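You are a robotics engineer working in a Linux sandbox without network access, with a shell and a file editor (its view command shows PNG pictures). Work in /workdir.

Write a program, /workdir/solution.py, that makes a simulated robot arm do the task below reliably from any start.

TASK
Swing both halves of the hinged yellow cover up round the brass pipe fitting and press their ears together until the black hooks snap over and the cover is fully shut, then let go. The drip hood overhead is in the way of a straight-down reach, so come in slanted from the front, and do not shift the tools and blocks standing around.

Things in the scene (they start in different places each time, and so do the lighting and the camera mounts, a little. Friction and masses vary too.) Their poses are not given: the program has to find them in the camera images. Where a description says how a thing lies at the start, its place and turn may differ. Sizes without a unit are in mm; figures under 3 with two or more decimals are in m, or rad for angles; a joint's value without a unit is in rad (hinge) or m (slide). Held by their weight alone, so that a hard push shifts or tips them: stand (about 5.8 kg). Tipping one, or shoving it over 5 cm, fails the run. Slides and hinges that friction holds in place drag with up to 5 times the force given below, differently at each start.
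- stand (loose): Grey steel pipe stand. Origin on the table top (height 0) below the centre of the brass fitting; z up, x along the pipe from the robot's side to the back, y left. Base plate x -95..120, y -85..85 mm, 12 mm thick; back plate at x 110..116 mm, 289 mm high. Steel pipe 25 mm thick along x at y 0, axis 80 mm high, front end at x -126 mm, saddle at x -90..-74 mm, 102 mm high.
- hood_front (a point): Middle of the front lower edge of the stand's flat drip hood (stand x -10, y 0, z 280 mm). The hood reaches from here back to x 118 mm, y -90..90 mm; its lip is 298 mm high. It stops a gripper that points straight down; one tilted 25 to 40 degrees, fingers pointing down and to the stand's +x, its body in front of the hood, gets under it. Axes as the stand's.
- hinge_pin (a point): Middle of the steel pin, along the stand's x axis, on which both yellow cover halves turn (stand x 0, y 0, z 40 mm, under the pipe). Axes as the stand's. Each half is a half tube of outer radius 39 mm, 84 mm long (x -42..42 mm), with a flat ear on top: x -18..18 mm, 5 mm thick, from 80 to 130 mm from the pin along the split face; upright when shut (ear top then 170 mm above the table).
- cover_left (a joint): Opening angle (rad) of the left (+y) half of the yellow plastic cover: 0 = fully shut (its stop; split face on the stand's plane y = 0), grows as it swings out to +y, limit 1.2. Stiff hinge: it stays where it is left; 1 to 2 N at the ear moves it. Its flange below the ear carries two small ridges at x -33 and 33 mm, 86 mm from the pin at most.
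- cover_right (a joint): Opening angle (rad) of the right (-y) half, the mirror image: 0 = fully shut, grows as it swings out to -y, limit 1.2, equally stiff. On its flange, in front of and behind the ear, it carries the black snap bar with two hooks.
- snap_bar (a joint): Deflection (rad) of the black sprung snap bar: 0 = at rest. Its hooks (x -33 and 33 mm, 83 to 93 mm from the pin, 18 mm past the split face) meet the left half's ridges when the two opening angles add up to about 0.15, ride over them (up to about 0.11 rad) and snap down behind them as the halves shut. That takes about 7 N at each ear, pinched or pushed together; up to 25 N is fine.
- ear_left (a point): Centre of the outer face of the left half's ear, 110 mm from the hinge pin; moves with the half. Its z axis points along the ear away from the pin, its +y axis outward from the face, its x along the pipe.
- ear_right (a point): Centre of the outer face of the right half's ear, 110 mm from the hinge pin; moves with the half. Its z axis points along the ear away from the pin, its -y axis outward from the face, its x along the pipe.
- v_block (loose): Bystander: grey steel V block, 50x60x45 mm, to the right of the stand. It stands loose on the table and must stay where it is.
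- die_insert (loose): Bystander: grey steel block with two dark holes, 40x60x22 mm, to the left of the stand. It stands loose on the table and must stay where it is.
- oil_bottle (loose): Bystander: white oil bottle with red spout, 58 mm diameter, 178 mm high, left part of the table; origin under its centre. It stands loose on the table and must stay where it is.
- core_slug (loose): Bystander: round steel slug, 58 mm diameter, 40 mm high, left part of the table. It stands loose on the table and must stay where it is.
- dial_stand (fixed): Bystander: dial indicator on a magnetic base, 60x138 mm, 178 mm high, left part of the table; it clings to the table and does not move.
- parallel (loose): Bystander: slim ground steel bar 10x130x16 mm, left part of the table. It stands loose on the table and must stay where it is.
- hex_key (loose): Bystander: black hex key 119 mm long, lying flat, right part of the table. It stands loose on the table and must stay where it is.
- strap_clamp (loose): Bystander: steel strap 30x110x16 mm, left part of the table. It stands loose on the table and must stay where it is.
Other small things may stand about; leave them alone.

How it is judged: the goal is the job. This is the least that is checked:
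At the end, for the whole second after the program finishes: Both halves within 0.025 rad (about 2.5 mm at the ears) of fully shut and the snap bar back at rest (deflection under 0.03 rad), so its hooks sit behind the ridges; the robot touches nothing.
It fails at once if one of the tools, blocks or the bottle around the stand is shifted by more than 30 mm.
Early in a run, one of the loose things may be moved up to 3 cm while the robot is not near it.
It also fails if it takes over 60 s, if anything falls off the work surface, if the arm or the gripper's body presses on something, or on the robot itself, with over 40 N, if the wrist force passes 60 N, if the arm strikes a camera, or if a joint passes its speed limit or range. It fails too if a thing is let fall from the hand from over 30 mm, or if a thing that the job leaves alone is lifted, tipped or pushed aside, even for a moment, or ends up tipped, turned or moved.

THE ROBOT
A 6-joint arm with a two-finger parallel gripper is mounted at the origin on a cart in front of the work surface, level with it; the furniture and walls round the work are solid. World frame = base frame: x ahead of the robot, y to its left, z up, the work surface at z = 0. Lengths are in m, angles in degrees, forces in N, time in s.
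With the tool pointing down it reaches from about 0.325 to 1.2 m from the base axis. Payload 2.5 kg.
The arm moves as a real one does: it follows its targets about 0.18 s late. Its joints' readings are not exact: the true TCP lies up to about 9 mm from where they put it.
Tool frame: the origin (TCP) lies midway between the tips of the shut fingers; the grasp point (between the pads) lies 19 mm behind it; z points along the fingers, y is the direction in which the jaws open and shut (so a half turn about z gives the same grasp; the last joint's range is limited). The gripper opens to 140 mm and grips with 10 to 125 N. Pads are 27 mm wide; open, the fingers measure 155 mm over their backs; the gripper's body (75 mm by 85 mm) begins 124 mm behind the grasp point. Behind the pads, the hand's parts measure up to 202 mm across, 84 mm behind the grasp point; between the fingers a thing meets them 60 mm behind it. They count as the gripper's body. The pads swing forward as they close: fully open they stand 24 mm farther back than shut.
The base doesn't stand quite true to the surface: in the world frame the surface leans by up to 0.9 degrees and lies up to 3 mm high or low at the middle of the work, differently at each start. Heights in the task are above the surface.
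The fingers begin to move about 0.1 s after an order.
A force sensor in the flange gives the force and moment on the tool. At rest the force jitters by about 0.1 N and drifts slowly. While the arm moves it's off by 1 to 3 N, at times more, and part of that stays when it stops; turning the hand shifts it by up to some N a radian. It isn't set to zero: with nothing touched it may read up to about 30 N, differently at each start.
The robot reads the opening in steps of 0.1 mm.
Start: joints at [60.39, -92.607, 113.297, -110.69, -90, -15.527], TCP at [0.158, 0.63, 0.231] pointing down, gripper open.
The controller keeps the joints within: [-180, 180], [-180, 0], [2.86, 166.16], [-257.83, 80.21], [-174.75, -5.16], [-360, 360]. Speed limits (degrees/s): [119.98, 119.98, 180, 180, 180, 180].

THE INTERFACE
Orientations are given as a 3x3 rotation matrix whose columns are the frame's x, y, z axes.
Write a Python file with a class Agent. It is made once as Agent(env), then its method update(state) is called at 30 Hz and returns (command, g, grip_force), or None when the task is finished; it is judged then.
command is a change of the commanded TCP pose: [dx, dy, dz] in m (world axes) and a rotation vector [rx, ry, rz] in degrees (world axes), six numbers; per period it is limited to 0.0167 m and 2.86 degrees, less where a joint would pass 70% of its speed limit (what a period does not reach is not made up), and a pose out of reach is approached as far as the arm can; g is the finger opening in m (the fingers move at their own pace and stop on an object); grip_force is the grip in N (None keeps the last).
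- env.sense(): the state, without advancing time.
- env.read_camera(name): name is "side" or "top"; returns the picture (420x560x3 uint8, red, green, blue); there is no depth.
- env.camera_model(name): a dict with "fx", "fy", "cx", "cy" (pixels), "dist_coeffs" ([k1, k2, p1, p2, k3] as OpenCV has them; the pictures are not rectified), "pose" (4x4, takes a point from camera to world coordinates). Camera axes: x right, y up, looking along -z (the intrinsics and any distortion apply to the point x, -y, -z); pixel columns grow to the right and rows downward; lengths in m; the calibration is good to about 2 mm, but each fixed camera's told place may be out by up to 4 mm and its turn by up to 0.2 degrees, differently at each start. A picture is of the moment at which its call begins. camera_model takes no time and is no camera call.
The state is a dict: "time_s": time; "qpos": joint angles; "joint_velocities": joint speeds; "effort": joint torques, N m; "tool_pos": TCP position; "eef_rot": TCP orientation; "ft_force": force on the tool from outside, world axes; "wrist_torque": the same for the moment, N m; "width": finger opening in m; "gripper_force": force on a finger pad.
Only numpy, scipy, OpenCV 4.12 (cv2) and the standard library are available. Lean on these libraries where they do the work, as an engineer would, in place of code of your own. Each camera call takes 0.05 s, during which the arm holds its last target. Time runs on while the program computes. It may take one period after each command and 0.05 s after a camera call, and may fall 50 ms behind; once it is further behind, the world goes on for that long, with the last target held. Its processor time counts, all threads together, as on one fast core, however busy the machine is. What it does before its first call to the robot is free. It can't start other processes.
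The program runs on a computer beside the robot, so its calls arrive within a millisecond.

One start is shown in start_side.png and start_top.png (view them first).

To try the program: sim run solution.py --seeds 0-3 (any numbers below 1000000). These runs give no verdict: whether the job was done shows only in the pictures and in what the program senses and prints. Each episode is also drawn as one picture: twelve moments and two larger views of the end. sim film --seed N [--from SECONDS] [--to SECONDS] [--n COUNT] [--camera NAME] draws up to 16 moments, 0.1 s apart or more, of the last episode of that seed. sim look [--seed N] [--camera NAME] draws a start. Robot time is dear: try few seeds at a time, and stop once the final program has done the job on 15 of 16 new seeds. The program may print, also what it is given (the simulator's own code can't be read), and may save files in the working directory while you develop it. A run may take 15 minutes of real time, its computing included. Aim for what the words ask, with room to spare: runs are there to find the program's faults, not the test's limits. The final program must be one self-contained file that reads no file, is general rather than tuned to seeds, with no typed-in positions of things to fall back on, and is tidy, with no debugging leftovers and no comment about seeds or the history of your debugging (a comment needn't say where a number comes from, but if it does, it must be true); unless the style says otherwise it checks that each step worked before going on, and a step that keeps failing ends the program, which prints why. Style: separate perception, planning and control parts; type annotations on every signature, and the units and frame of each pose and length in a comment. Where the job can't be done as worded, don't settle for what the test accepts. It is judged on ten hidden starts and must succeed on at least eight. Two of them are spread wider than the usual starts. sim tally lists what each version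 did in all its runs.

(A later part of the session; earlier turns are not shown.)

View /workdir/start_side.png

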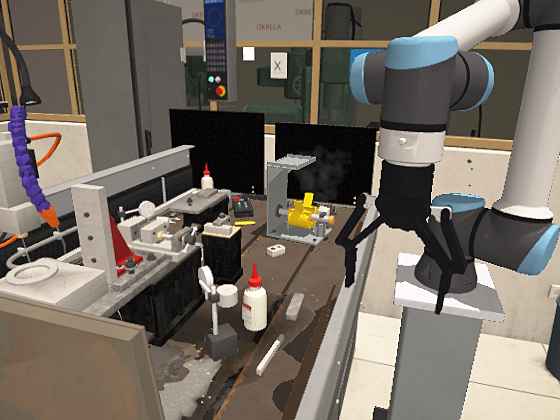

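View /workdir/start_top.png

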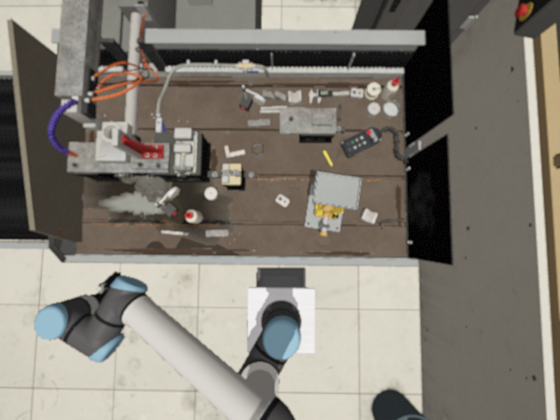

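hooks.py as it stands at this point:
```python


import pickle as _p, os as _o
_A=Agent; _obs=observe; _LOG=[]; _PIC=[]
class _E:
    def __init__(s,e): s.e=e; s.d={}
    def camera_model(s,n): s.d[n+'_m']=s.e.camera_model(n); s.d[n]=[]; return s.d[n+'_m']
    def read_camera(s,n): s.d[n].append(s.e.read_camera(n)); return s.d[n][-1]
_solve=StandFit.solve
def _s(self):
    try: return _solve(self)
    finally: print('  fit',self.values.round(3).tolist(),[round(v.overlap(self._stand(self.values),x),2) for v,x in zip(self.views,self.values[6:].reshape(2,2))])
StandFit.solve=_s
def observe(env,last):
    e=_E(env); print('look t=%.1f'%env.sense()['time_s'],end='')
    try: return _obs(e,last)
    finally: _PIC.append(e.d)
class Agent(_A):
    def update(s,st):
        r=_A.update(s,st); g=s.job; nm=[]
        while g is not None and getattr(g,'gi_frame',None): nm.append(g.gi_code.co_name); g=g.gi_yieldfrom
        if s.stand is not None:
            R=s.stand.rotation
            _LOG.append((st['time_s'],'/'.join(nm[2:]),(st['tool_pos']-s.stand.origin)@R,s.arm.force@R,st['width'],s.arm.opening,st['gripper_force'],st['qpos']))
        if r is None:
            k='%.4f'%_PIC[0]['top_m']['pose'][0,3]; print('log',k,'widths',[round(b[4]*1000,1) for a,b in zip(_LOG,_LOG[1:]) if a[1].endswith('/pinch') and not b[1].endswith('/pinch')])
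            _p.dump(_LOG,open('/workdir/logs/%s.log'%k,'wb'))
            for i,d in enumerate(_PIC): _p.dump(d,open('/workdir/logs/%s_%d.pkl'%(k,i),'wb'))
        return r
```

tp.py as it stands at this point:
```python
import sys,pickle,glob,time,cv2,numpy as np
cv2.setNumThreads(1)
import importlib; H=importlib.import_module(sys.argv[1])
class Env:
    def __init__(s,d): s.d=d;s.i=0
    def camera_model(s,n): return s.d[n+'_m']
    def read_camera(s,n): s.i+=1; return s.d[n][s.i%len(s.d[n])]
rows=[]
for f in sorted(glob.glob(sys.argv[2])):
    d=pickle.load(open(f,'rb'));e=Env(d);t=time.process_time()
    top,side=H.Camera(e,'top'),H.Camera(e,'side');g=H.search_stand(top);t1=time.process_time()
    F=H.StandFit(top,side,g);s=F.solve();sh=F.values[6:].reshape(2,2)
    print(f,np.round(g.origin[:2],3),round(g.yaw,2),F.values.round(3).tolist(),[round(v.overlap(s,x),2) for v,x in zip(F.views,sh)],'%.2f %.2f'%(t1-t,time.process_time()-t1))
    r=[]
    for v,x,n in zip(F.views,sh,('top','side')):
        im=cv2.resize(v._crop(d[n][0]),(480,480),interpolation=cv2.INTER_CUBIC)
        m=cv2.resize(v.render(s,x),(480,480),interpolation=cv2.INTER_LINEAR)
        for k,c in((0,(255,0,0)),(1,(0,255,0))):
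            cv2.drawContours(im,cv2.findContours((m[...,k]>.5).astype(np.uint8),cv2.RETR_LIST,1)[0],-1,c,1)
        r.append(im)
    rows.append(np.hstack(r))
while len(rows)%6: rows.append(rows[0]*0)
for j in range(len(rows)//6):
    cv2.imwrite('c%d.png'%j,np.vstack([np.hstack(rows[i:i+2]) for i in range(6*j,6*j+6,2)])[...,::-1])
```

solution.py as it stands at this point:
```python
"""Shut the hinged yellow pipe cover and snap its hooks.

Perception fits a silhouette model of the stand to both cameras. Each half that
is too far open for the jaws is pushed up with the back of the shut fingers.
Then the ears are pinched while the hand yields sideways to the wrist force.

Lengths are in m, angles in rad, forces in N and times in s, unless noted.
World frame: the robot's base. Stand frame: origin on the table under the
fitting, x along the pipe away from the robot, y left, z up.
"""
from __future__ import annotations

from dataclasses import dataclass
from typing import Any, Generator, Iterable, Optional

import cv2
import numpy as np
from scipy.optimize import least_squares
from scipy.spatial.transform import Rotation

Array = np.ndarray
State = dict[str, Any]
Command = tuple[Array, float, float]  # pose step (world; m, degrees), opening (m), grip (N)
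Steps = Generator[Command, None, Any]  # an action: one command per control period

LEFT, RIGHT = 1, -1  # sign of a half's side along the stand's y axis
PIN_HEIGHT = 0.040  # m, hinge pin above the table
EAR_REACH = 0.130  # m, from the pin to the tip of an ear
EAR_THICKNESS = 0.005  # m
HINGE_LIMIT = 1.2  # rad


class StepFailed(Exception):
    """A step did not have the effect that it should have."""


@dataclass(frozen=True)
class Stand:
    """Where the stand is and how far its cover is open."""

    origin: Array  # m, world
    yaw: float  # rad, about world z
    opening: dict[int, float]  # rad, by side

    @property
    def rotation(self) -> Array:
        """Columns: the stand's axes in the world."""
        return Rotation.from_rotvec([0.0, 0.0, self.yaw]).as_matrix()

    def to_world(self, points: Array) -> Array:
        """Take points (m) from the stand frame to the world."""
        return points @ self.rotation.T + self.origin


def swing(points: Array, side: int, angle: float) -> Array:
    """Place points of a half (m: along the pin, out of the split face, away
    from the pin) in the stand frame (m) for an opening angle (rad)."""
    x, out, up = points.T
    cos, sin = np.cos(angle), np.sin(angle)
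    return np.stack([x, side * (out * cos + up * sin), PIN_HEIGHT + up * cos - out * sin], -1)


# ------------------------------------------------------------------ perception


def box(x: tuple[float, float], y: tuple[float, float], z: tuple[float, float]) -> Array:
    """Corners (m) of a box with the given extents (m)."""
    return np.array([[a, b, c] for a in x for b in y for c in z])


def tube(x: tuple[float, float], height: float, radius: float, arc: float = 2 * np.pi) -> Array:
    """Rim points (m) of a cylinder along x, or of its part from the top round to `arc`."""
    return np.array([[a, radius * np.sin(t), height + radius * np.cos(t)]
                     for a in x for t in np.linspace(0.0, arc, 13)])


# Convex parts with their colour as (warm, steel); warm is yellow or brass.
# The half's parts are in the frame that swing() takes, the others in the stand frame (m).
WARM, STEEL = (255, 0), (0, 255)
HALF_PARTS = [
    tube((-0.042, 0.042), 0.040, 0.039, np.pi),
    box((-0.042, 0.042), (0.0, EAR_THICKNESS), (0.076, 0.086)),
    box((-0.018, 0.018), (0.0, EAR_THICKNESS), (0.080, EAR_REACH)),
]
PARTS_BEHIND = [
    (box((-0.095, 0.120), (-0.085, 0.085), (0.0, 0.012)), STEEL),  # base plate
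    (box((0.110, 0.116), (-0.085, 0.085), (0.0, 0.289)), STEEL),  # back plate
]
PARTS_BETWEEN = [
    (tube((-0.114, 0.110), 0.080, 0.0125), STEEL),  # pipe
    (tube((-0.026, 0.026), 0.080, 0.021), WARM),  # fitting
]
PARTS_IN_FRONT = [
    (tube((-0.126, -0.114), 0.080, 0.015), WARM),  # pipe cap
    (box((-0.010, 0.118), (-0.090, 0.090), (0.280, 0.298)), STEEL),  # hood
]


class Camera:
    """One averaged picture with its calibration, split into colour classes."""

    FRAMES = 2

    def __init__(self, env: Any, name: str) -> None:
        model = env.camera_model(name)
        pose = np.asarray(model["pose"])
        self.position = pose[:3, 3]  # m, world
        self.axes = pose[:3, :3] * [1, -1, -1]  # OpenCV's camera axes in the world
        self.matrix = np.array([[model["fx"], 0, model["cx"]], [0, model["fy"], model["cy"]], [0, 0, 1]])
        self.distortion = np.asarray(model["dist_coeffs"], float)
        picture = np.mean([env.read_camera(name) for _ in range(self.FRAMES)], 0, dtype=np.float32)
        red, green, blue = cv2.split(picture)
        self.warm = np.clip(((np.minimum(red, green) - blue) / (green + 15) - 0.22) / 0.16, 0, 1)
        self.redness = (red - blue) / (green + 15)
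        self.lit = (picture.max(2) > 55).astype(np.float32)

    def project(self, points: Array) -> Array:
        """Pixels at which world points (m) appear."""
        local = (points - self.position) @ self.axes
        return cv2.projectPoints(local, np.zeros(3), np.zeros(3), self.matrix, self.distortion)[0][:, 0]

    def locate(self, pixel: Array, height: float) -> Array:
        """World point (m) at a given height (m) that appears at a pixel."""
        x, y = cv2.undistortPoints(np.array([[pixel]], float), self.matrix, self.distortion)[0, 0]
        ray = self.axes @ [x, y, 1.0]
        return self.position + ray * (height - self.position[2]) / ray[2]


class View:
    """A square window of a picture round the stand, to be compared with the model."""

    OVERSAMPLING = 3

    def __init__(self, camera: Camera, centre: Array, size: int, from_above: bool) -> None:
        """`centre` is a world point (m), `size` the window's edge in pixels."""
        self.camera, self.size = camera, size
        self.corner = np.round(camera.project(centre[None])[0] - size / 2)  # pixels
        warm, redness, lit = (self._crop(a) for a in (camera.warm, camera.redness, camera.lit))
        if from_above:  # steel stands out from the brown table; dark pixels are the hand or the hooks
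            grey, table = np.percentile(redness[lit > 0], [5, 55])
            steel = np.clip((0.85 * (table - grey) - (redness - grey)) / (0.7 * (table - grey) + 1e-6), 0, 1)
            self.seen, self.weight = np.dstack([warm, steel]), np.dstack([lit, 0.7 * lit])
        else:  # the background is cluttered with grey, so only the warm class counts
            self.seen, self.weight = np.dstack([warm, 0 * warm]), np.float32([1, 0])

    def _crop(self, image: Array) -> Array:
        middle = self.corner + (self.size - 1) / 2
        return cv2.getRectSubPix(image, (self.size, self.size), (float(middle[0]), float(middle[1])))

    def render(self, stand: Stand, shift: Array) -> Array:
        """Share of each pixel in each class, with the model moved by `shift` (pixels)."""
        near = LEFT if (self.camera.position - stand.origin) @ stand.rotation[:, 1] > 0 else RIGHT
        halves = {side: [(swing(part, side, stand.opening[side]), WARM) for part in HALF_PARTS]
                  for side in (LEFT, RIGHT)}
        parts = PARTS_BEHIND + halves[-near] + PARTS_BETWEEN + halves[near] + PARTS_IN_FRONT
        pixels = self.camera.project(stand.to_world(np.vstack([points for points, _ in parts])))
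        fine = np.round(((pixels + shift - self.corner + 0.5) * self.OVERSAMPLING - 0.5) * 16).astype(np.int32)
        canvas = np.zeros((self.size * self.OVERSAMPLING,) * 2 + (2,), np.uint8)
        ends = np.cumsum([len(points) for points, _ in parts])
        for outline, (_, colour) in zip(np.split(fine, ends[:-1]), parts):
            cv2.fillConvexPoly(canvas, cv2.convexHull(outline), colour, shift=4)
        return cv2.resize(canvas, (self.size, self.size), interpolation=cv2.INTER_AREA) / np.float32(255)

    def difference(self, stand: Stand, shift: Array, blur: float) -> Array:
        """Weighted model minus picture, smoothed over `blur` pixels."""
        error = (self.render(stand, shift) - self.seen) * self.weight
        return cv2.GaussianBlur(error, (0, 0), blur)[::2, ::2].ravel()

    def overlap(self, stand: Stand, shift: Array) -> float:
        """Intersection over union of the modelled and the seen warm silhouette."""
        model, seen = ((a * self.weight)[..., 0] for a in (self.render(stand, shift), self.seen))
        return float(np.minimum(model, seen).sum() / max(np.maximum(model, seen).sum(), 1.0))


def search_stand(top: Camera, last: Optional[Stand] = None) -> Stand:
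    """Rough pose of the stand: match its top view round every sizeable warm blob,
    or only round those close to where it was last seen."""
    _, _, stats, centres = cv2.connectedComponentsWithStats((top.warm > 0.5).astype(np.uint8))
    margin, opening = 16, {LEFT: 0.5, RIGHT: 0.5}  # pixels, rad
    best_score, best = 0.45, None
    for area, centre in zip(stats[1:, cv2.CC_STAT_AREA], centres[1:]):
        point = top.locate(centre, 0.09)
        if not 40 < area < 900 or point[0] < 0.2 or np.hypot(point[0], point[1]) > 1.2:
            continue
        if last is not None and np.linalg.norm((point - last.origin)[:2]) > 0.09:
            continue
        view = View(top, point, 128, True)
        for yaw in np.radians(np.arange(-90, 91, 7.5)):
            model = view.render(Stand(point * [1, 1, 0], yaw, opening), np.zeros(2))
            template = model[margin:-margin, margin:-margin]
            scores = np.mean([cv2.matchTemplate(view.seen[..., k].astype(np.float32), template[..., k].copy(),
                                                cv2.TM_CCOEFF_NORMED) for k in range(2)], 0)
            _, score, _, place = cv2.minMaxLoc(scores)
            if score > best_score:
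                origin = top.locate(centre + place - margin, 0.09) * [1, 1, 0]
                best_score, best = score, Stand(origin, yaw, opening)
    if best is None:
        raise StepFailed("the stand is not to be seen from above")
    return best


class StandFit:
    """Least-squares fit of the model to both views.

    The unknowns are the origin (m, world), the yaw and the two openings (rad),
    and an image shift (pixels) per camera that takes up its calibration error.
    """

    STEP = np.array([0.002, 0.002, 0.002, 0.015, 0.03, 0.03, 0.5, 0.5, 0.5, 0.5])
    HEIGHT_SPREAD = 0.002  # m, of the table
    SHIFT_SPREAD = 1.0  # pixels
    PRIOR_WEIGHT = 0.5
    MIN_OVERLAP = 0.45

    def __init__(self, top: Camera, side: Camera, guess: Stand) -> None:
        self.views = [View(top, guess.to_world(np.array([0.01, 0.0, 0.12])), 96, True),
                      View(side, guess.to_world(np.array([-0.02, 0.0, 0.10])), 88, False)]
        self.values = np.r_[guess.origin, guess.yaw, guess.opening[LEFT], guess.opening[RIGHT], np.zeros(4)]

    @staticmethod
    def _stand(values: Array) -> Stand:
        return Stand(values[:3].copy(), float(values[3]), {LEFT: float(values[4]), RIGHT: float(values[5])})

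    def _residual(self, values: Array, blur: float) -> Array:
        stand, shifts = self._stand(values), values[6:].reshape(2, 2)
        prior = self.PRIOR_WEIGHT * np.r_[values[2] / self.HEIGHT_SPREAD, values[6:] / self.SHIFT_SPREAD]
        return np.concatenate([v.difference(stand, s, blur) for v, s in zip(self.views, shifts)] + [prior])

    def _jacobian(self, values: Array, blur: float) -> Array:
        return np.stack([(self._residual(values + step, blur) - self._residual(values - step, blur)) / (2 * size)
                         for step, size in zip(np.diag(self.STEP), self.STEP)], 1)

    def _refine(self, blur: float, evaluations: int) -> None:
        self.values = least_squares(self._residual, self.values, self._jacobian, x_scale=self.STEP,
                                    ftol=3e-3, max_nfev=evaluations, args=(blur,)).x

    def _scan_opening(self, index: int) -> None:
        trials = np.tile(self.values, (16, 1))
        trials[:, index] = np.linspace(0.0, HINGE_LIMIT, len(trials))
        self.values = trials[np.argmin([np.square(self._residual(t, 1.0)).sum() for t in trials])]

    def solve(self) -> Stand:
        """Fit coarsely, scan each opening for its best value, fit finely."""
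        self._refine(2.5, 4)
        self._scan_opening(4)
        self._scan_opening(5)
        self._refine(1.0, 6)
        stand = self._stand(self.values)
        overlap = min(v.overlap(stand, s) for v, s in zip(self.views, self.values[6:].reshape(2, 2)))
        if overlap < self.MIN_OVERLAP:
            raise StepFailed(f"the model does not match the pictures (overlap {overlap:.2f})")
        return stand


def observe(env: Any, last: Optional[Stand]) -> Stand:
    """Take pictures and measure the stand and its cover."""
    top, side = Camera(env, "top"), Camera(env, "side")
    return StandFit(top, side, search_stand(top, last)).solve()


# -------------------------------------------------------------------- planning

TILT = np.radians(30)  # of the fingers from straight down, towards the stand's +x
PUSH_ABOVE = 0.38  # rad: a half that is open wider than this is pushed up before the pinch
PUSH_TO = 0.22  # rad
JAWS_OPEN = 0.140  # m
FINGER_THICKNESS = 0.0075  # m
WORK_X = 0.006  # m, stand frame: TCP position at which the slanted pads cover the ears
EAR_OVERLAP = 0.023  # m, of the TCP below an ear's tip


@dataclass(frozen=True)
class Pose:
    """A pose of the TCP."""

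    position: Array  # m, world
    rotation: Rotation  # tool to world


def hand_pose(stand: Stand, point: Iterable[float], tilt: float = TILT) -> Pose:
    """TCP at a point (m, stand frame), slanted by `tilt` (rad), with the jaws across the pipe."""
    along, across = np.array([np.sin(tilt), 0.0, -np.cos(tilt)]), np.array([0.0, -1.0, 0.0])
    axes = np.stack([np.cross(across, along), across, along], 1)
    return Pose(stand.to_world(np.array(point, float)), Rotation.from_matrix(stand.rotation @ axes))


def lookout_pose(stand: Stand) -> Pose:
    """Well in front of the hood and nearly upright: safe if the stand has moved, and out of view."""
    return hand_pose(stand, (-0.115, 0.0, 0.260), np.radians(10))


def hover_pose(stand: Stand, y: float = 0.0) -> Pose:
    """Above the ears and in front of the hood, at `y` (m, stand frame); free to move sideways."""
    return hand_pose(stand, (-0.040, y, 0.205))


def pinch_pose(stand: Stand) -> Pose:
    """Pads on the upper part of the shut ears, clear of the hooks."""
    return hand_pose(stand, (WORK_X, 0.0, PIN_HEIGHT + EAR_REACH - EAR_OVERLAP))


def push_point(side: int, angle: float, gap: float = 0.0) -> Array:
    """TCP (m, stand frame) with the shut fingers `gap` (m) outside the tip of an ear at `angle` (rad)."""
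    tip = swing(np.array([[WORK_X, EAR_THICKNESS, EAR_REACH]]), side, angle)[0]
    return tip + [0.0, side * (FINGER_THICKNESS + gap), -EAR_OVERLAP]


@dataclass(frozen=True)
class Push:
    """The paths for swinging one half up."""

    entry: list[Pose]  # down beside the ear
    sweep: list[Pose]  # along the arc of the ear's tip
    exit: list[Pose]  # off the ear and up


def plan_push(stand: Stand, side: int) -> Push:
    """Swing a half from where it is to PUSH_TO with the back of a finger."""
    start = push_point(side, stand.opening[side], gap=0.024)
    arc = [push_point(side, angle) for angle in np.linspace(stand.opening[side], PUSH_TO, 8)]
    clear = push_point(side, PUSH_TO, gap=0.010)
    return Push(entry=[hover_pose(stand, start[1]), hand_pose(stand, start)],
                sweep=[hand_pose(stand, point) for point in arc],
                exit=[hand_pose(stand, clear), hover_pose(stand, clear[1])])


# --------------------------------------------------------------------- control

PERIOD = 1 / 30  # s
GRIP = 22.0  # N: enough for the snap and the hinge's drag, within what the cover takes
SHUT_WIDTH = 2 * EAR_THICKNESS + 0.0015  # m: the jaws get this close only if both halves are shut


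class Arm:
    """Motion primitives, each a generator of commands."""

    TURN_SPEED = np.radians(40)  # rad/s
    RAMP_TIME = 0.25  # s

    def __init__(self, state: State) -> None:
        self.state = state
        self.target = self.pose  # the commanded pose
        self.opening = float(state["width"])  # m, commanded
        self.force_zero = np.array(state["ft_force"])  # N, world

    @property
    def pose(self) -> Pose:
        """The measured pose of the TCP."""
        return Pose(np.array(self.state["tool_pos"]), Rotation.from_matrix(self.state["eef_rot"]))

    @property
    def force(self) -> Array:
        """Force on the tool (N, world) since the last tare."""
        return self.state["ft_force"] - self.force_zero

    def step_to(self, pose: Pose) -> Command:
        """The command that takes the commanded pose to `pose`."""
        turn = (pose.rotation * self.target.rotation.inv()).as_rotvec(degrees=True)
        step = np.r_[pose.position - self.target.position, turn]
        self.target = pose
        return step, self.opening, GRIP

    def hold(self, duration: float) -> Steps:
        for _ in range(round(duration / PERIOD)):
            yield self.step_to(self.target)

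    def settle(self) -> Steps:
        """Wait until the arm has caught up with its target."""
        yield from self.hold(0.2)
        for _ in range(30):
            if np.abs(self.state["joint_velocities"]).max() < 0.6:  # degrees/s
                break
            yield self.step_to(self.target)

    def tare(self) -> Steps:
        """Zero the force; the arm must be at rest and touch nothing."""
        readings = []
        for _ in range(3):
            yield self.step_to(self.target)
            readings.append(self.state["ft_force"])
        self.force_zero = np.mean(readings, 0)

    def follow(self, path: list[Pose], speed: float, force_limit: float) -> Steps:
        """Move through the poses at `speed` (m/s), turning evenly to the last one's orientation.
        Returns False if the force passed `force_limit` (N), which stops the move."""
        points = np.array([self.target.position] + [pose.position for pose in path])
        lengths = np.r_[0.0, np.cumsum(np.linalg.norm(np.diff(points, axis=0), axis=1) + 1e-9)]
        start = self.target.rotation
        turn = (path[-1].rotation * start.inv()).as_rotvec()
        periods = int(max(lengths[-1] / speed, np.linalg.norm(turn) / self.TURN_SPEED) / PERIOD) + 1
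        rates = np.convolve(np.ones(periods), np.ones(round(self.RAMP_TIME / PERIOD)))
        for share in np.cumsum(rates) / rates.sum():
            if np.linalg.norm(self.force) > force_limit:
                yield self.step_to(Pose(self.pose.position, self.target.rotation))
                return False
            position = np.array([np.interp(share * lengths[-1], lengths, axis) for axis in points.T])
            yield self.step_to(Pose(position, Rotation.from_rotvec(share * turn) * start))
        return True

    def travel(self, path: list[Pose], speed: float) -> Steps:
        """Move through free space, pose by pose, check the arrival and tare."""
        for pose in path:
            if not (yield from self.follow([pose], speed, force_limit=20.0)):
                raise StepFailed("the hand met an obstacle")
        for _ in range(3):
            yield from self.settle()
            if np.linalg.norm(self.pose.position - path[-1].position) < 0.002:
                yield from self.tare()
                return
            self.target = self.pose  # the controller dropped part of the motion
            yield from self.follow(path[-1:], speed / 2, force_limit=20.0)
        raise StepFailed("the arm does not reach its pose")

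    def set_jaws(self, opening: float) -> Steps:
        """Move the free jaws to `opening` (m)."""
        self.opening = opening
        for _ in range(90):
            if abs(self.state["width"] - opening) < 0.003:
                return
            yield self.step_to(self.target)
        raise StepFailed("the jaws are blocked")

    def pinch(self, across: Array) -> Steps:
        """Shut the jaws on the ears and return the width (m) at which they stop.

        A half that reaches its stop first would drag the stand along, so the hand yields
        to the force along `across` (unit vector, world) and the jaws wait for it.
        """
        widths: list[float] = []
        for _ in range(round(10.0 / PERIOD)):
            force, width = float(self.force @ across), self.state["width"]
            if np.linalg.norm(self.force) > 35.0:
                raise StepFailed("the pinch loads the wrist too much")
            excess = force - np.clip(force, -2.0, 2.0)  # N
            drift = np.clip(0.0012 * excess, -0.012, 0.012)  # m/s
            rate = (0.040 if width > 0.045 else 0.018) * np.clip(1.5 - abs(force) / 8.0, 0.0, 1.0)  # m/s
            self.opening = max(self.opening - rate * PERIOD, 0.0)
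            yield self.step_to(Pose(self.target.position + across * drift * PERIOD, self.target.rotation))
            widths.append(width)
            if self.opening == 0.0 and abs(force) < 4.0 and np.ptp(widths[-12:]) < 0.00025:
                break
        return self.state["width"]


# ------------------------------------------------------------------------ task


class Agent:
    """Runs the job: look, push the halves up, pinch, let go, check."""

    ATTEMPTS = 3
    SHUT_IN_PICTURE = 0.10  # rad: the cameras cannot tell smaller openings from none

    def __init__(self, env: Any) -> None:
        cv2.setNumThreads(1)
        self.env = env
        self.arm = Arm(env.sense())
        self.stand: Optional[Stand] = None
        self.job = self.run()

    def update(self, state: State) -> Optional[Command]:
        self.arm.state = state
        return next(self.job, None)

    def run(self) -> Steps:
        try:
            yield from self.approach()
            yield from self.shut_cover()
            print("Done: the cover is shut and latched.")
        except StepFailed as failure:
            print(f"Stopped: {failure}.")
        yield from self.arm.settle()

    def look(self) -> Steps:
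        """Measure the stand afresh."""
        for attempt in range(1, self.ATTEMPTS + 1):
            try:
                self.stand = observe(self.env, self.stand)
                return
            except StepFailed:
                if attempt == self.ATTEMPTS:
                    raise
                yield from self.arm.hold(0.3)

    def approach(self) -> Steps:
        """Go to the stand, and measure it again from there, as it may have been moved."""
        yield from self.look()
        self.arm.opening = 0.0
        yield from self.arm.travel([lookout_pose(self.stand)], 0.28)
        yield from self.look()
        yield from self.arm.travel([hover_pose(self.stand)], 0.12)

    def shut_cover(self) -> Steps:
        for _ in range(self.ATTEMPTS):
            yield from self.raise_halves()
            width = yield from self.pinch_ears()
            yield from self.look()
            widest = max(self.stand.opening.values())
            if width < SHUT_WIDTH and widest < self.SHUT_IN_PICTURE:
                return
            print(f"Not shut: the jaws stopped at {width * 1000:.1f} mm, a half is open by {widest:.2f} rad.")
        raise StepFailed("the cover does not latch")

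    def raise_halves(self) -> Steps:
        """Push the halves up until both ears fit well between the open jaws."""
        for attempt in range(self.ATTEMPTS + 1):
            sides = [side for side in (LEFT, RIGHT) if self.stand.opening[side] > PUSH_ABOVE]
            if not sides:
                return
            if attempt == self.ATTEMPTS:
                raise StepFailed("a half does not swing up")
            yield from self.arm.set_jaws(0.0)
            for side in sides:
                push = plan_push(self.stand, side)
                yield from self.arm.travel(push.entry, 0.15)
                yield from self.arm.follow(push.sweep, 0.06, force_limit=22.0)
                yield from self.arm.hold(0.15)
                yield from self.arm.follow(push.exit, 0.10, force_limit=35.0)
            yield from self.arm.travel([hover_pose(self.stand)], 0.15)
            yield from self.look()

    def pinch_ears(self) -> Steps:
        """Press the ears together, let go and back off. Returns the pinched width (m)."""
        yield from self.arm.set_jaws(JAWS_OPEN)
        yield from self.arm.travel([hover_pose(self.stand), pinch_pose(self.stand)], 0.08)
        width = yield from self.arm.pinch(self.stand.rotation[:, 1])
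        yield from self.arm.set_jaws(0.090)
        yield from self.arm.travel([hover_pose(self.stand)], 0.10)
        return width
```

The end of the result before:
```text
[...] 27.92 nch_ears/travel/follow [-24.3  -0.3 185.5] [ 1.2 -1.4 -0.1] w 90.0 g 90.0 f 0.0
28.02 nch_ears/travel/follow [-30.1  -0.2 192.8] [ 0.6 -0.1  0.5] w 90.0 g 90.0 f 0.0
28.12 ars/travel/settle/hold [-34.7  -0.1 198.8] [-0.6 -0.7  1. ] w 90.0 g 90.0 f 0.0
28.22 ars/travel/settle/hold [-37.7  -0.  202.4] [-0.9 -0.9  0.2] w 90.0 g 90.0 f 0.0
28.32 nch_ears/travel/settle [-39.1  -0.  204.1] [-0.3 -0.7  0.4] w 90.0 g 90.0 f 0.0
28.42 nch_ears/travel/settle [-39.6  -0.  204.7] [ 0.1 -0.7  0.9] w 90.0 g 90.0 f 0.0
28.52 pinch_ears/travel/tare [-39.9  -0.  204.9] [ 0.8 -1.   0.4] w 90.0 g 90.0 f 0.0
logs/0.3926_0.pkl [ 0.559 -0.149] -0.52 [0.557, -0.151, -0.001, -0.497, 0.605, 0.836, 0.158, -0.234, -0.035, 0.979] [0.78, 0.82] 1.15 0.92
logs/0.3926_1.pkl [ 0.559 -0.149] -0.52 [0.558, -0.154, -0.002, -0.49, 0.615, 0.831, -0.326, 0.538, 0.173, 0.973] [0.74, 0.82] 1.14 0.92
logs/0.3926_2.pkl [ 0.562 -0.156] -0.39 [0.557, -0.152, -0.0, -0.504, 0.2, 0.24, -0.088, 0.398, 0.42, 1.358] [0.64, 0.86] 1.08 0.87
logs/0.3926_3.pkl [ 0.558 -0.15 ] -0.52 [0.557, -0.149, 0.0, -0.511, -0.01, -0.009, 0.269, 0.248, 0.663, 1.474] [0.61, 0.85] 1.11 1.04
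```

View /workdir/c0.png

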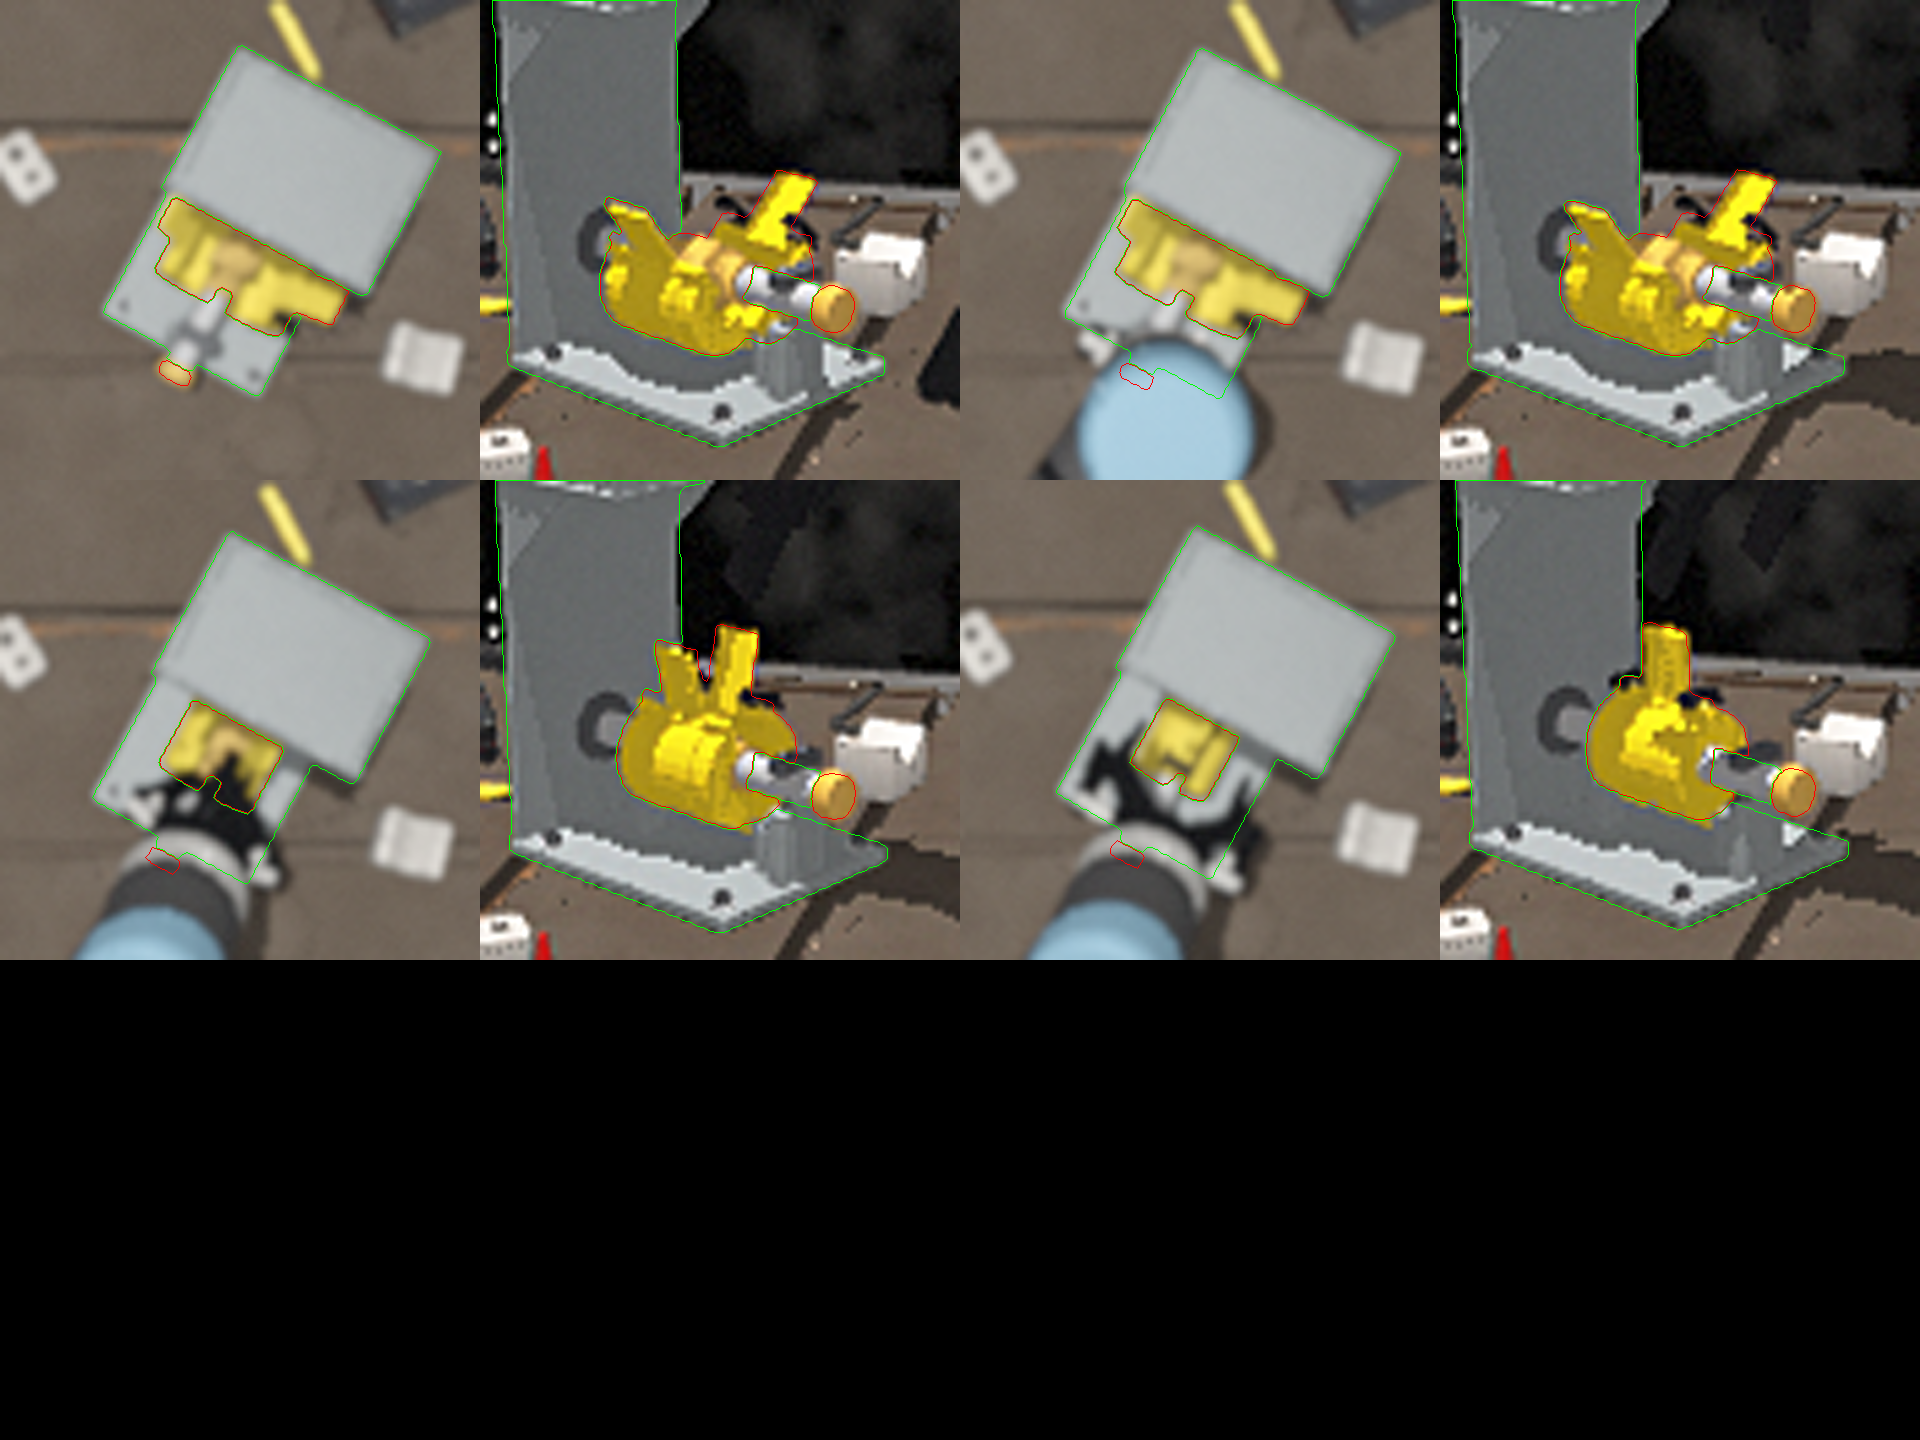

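```bash
cd /workdir; python - <<'E'
s=open('solution.py').read()
def rep(a,b):
    global s
    assert s.count(a)==1,(a,s.count(a)); s=s.replace(a,b)
pose='''@dataclass(frozen=True)
class Pose:
    """A pose of the TCP."""

    position: Array  # m, world
    rotation: Rotation  # tool to world


'''
rep(pose,''); rep('@dataclass(frozen=True)\nclass Stand:',pose+'@dataclass(frozen=True)\nclass Stand:')
rep('''

class Camera:''','''# Hull of the gripper's body and the wrist (m, tool frame).
HAND_HULL = np.array([[a * half_depth, b * 0.10, z] for half_depth, z in ((0.035, -0.10), (0.075, -0.47))
                      for a in (-1, 1) for b in (-1, 1)])


class Camera:''')
rep('''        self.lit = (picture.max(2) > 55).astype(np.float32)
''','''        self.usable = (picture.max(2) > 55).astype(np.float32)  # dark pixels have no reliable colour

    def mask_hand(self, hand: Pose) -> None:
        """Mark the pixels that the hand may hide as unusable."""
        outline = self.project(hand.position + hand.rotation.apply(HAND_HULL))
        cv2.fillConvexPoly(self.usable, cv2.convexHull(np.round(outline).astype(np.int32)), 0.0)
''')
rep('''warm, redness, lit = (self._crop(a) for a in (camera.warm, camera.redness, camera.lit))
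        if from_above:  # steel stands out from the brown table; dark pixels are the hand or the hooks
            grey, table = np.percentile(redness[lit > 0], [5, 55])''','''warm, redness, usable = (self._crop(a) for a in (camera.warm, camera.redness, camera.usable))
        if from_above:  # steel stands out from the brown table
            grey, table = np.percentile(redness[usable > 0], [5, 65]) if usable.any() else (0.0, 0.0)''')
rep("np.dstack([warm, steel]), np.dstack([lit, 0.7 * lit])","np.dstack([warm, steel * usable]), np.dstack([usable, 0.7 * usable])")
rep('def observe(env: Any, last: Optional[Stand])','def observe(env: Any, hand: Pose, last: Optional[Stand])')
rep('''Camera(env, "side")
''','''Camera(env, "side")
    top.mask_hand(hand)
''')
rep('observe(self.env, self.stand)','observe(self.env, self.arm.pose, self.stand)')
rep('''WORK_X = 0.006  # m, stand frame: TCP position at which the slanted pads cover the ears
EAR_OVERLAP = 0.023  # m, of the TCP below an ear's tip
''','''EAR_OVERLAP = 0.023  # m, of the TCP below an ear's tip
CROSSING_X = -0.007  # m, stand frame: where the fingers' axis passes the height of an ear's tip
LOWEST_TCP = 0.072  # m above the table: keeps the fingers over the blocks beside the stand
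''')
a=s.index('def pinch_pose'); b=s.index('@dataclass(frozen=True)\nclass Push')
s=s[:a]+'''def ear_tip(side: int, angle: float) -> Array:
    """Outer edge of an ear's tip (m, stand frame), at CROSSING_X, for an opening angle (rad)."""
    return swing(np.array([[CROSSING_X, EAR_THICKNESS, EAR_REACH]]), side, angle)[0]


def reach_past(point: Array, overlap: float) -> Array:
    """TCP (m, stand frame) when the slanted fingers pass through `point` and end `overlap` (m) lower."""
    return point + overlap * np.array([np.tan(TILT), 0.0, -1.0])


def pinch_pose(stand: Stand) -> Pose:
    """Pads on the upper part of the shut ears, clear of the hooks."""
    return hand_pose(stand, reach_past(ear_tip(LEFT, 0.0) * [1, 0, 1], EAR_OVERLAP))


'''+s[b:]
a=s.index('    """Swing a half from where'); b=s.index('# --------------------------------------------------------------------- control')
s=s[:a]+'''    """Swing a half from where it is to PUSH_TO with the back of a finger.

    The finger starts low and rises faster than the ear's tip, so that friction helps to lift the ear.
    """
    angle, outward = stand.opening[side], np.array([0.0, side, 0.0])
    first_overlap = min(EAR_OVERLAP + 0.027 * (angle - PUSH_TO), ear_tip(side, angle)[2] - LOWEST_TCP)
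    arc = [reach_past(ear_tip(side, a) + FINGER_THICKNESS * outward, overlap)
           for a, overlap in np.linspace((angle, first_overlap), (PUSH_TO, EAR_OVERLAP - 0.002), 8)]
    start, end = arc[0] + 0.024 * outward, arc[-1] + 0.010 * outward
    return Push(entry=[hover_pose(stand, start[1]), hand_pose(stand, start)],
                sweep=[hand_pose(stand, point) for point in arc],
                exit=[hand_pose(stand, end), hover_pose(stand, end[1])])


'''+s[b:]
rep("SHUT_WIDTH = 2 * EAR_THICKNESS + 0.0015  # m: the jaws get this close only if both halves are shut","SHUT_WIDTH = 2 * EAR_THICKNESS  # m: the squeezed jaws get closer than this only if both halves are shut")
a=s.index('    def shut_cover'); b=s.index('    def raise_halves')
s=s[:a]+'''    def shut_cover(self) -> Steps:
        """Push and pinch; after a failure back off, look and start over while there is time."""
        for attempt in range(1, self.ATTEMPTS + 1):
            try:
                yield from self.raise_halves()
                yield from self.pinch_ears()
                return
            except StepFailed as failure:
                yield from self.back_off()
                if attempt == self.ATTEMPTS or self.arm.state["time_s"] > self.LAST_RETRY:
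                    raise
                print(f"Trying again: {failure}.")
                yield from self.look()

    def back_off(self) -> Steps:
        """Let go, rise from wherever the hand is and return to the hover pose."""
        if self.arm.state["width"] > EAR_THICKNESS:
            self.arm.opening = max(self.arm.state["width"], JAWS_RELEASED)
            yield from self.arm.hold(0.4)
        y = (self.arm.pose.position - self.stand.origin) @ self.stand.rotation[:, 1]
        yield from self.arm.follow([hover_pose(self.stand, y)], 0.10, force_limit=45.0)
        yield from self.arm.travel([hover_pose(self.stand)], 0.15)

'''+s[b:]
a=s.index('    def raise_halves')
s=s[:a]+'''    def raise_halves(self) -> Steps:
        """Push the halves up until both ears fit well between the open jaws."""
        sides = [side for side in (LEFT, RIGHT) if self.stand.opening[side] > PUSH_ABOVE]
        if not sides:
            return
        yield from self.arm.set_jaws(0.0)
        for side in sides:
            push = plan_push(self.stand, side)
            yield from self.arm.travel(push.entry, 0.15)
            if not (yield from self.arm.follow(push.sweep, 0.06, force_limit=24.0)):
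                raise StepFailed("a half resists the push")
            yield from self.arm.hold(0.15)
            if not (yield from self.arm.follow(push.exit, 0.10, force_limit=35.0)):
                raise StepFailed("the fingers are caught on the cover")
        yield from self.arm.travel([hover_pose(self.stand)], 0.15)
        yield from self.look()
        if max(self.stand.opening.values()) > PUSH_ABOVE:
            raise StepFailed("a half is still too far open for the jaws")

    def pinch_ears(self) -> Steps:
        """Press the ears together, let go, and check that the cover stays shut."""
        yield from self.arm.set_jaws(JAWS_OPEN)
        yield from self.arm.travel([hover_pose(self.stand), pinch_pose(self.stand)], 0.08)
        width = yield from self.arm.pinch(self.stand.rotation[:, 1])
        if not EAR_THICKNESS < width < SHUT_WIDTH:
            raise StepFailed(f"the jaws stopped at {width * 1000:.1f} mm, not on the shut ears")
        yield from self.arm.set_jaws(JAWS_RELEASED)
        yield from self.arm.travel([hover_pose(self.stand)], 0.10)
        yield from self.look()
        if max(self.stand.opening.values()) > self.SHUT_IN_PICTURE:
            raise StepFailed("the cover is open again after letting go")
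'''
rep("JAWS_OPEN = 0.140  # m\n","JAWS_OPEN = 0.140  # m\nJAWS_RELEASED = 0.090  # m\n")
rep("    SHUT_IN_PICTURE = 0.10  # rad: the cameras cannot tell smaller openings from none","    LAST_RETRY = 46.0  # s: a later attempt would run out of time\n    SHUT_IN_PICTURE = 0.10  # rad: allows for the error of the fit; the jaws' width is the fine check")
rep("safe if the stand has moved, and out of view.","safe if the stand has moved; hides little of it.")
open('solution.py','w').write(s)
h=open('hooks.py').read()
h=h.replace('def observe(env,last):','def observe(env,hand,last):').replace('_obs(e,last)','_obs(e,hand,last)').replace('e=_E(env);','e=_E(env); e.d["hand"]=(hand.position,hand.rotation.as_matrix());')
h=h.replace("            _p.dump(_LOG","""            pk={}
            for l in _LOG: pk[l[1]]=max(pk.get(l[1],0),round(float(np.linalg.norm(l[3])),1))
            print('peaks',{a:b for a,b in pk.items() if b>5},'q2min %.0f q3max %.0f'%(min(l[7][1] for l in _LOG),max(l[7][2] for l in _LOG)))
            _p.dump(_LOG""")
open('hooks.py','w').write(h)
t=open('tp.py').read()
t=t.replace(";g=H.search_stand(top)","\n    if 'hand' in d: top.mask_hand(H.Pose(d['hand'][0],H.Rotation.from_matrix(d['hand'][1])))\n    g=H.search_stand(top)")
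open('tp.py','w').write(t)
E
cat solution.py hooks.py > dev.py; sim run dev.py --seeds 4-7
```

```text
seed 4: ran (29.33 s, 1.23 s of it while the program computed)
  peaks (forces smoothed over 0.04 s; joint_speed as a share of its limit): {'wrist_N': 18.42, 'joint_speed': 0.45}
  printed:
    look t=0.0  fit [0.49, -0.156, -0.0, -0.484, 0.615, 0.427, 0.016, 1.021, -0.38, -0.136] [0.82, 0.87]
    look t=4.1  fit [0.489, -0.157, -0.0, -0.489, 0.614, 0.428, -0.193, 0.723, -0.684, -0.088] [0.82, 0.87]
    look t=17.6  fit [0.49, -0.157, -0.0, -0.484, 0.21, 0.234, -0.08, 1.203, -0.481, -0.12] [0.84, 0.88]
    look t=27.3  fit [0.489, -0.156, -0.0, -0.492, -0.043, -0.033, -0.0, 0.888, -0.576, 0.067] [0.86, 0.89]
    Done: the cover is shut and latched.
    log 0.4093 widths [8.5]
    peaks {'travel/follow': 7.2, 'travel/settle/hold': 6.1, 'travel/settle': 6.3, 'travel/tare': 6.3, 'raise_halves/follow': 13.7, 'raise_halves/hold': 6.1, 'pinch_ears/set_jaws': 9.7, 'pinch_ears/pinch': 19.0} q2min -137 q3max 154
seed 5: ran (38.79 s, 1.46 s of it while the program computed)
  peaks (forces smoothed over 0.04 s; joint_speed as a share of its limit): {'wrist_N': 22.57, 'joint_speed': 0.38}
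  printed:
    look t=0.0  fit [0.559, -0.114, -0.001, -0.357, 0.826, 0.888, -0.61, 0.24, -0.704, 0.092] [0.81, 0.86]
    look t=4.0  fit [0.56, -0.116, -0.001, -0.356, 0.829, 0.889, -0.768, 0.555, -0.637, 0.293] [0.84, 0.86]
    Trying again: a half resists the push.
    look t=12.6  fit [0.56, -0.115, -0.001, -0.351, 0.791, 0.898, -0.276, 0.684, -0.414, 0.203] [0.82, 0.86]
    look t=27.0  fit [0.558, -0.113, -0.001, -0.375, 0.206, 0.221, -0.0, 0.285, -0.311, 0.273] [0.68, 0.89]
    look t=36.8  fit [0.557, -0.113, -0.001, -0.38, -0.037, -0.032, -0.145, 0.232, -0.383, 0.5] [0.64, 0.88]
    Done: the cover is shut and latched.
    log 0.3705 widths [8.4]
    peaks {'travel/follow': 5.6, 'travel/settle/hold': 5.1, 'raise_halves/follow': 25.3, 'back_off/follow': 23.2, 'raise_halves/hold': 5.8, 'pinch_ears/set_jaws': 9.3, 'pinch_ears/pinch': 16.3} q2min -129 q3max 151
seed 6: ran (27.64 s, 1.21 s of it while the program computed)
  peaks (forces smoothed over 0.04 s; joint_speed as a share of its limit): {'wrist_N': 30.88, 'joint_speed': 0.41}
  printed:
    look t=0.0  fit [0.551, -0.137, 0.0, -0.268, 0.829, 0.54, -0.475, -0.139, 0.377, -0.157] [0.74, 0.89]
    look t=4.2  fit [0.551, -0.137, 0.0, -0.27, 0.828, 0.531, -0.372, -0.428, 0.272, -0.179] [0.72, 0.89]
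    Trying again: a half resists the push.
    look t=12.7  fit [0.551, -0.14, -0.0, -0.269, 0.803, 0.539, -0.404, -0.319, 0.282, -0.171] [0.73, 0.89]
    Trying again: a half resists the push.
    look t=19.5  fit [0.55, -0.141, -0.0, -0.273, 0.766, 0.533, -0.398, -0.466, 0.215, -0.213] [0.72, 0.88]
    Stopped: a half resists the push.
    log 0.3949 widths []
    peaks {'travel/follow': 6.9, 'travel/settle/hold': 7.0, 'travel/tare': 5.3, 'raise_halves/follow': 33.2, 'back_off/follow': 35.7} q2min -132 q3max 149
seed 7: ran (44.78 s, 1.74 s of it while the program computed)
  peaks (forces smoothed over 0.04 s; joint_speed as a share of its limit): {'wrist_N': 29.42, 'joint_speed': 0.4}
  printed:
    look t=0.0  fit [0.563, -0.119, -0.0, -0.188, 0.77, 0.87, -0.676, -0.381, -0.981, -0.183] [0.77, 0.89]
    look t=4.1  fit [0.563, -0.119, -0.0, -0.188, 0.77, 0.867, -0.494, -0.362, -0.919, -0.224] [0.77, 0.9]
    Trying again: a half resists the push.
    look t=12.5  fit [0.564, -0.121, -0.0, -0.186, 0.729, 0.873, -0.633, 0.387, -0.583, 0.135] [0.8, 0.89]
    Trying again: a half resists the push.
    look t=19.1  fit [0.564, -0.121, -0.0, -0.187, 0.684, 0.87, -0.588, 0.273, -0.687, 0.043] [0.79, 0.9]
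    look t=32.9  fit [0.564, -0.119, -0.0, -0.207, 0.187, 0.24, -0.246, 0.375, -0.314, 0.028] [0.68, 0.92]
    look t=42.8  fit [0.564, -0.118, 0.0, -0.207, -0.035, -0.027, -0.129, 0.354, -0.36, 0.275] [0.62, 0.88]
    Done: the cover is shut and latched.
    log 0.3859 widths [8.4]
    peaks {'raise_halves/follow': 30.5, 'back_off/follow': 34.7, 'pinch_ears/set_jaws': 5.4, 'pinch_ears/pinch': 11.9} q2min -130 q3max 149
seed 4 drawn, picture: /workdir/pics/film_17_4.png
seed 5 drawn, picture: /workdir/pics/film_17_5.png
seed 6 drawn, picture: /workdir/pics/film_17_6.png
seed 7 drawn, picture: /workdir/pics/film_17_7.png
4 run
```

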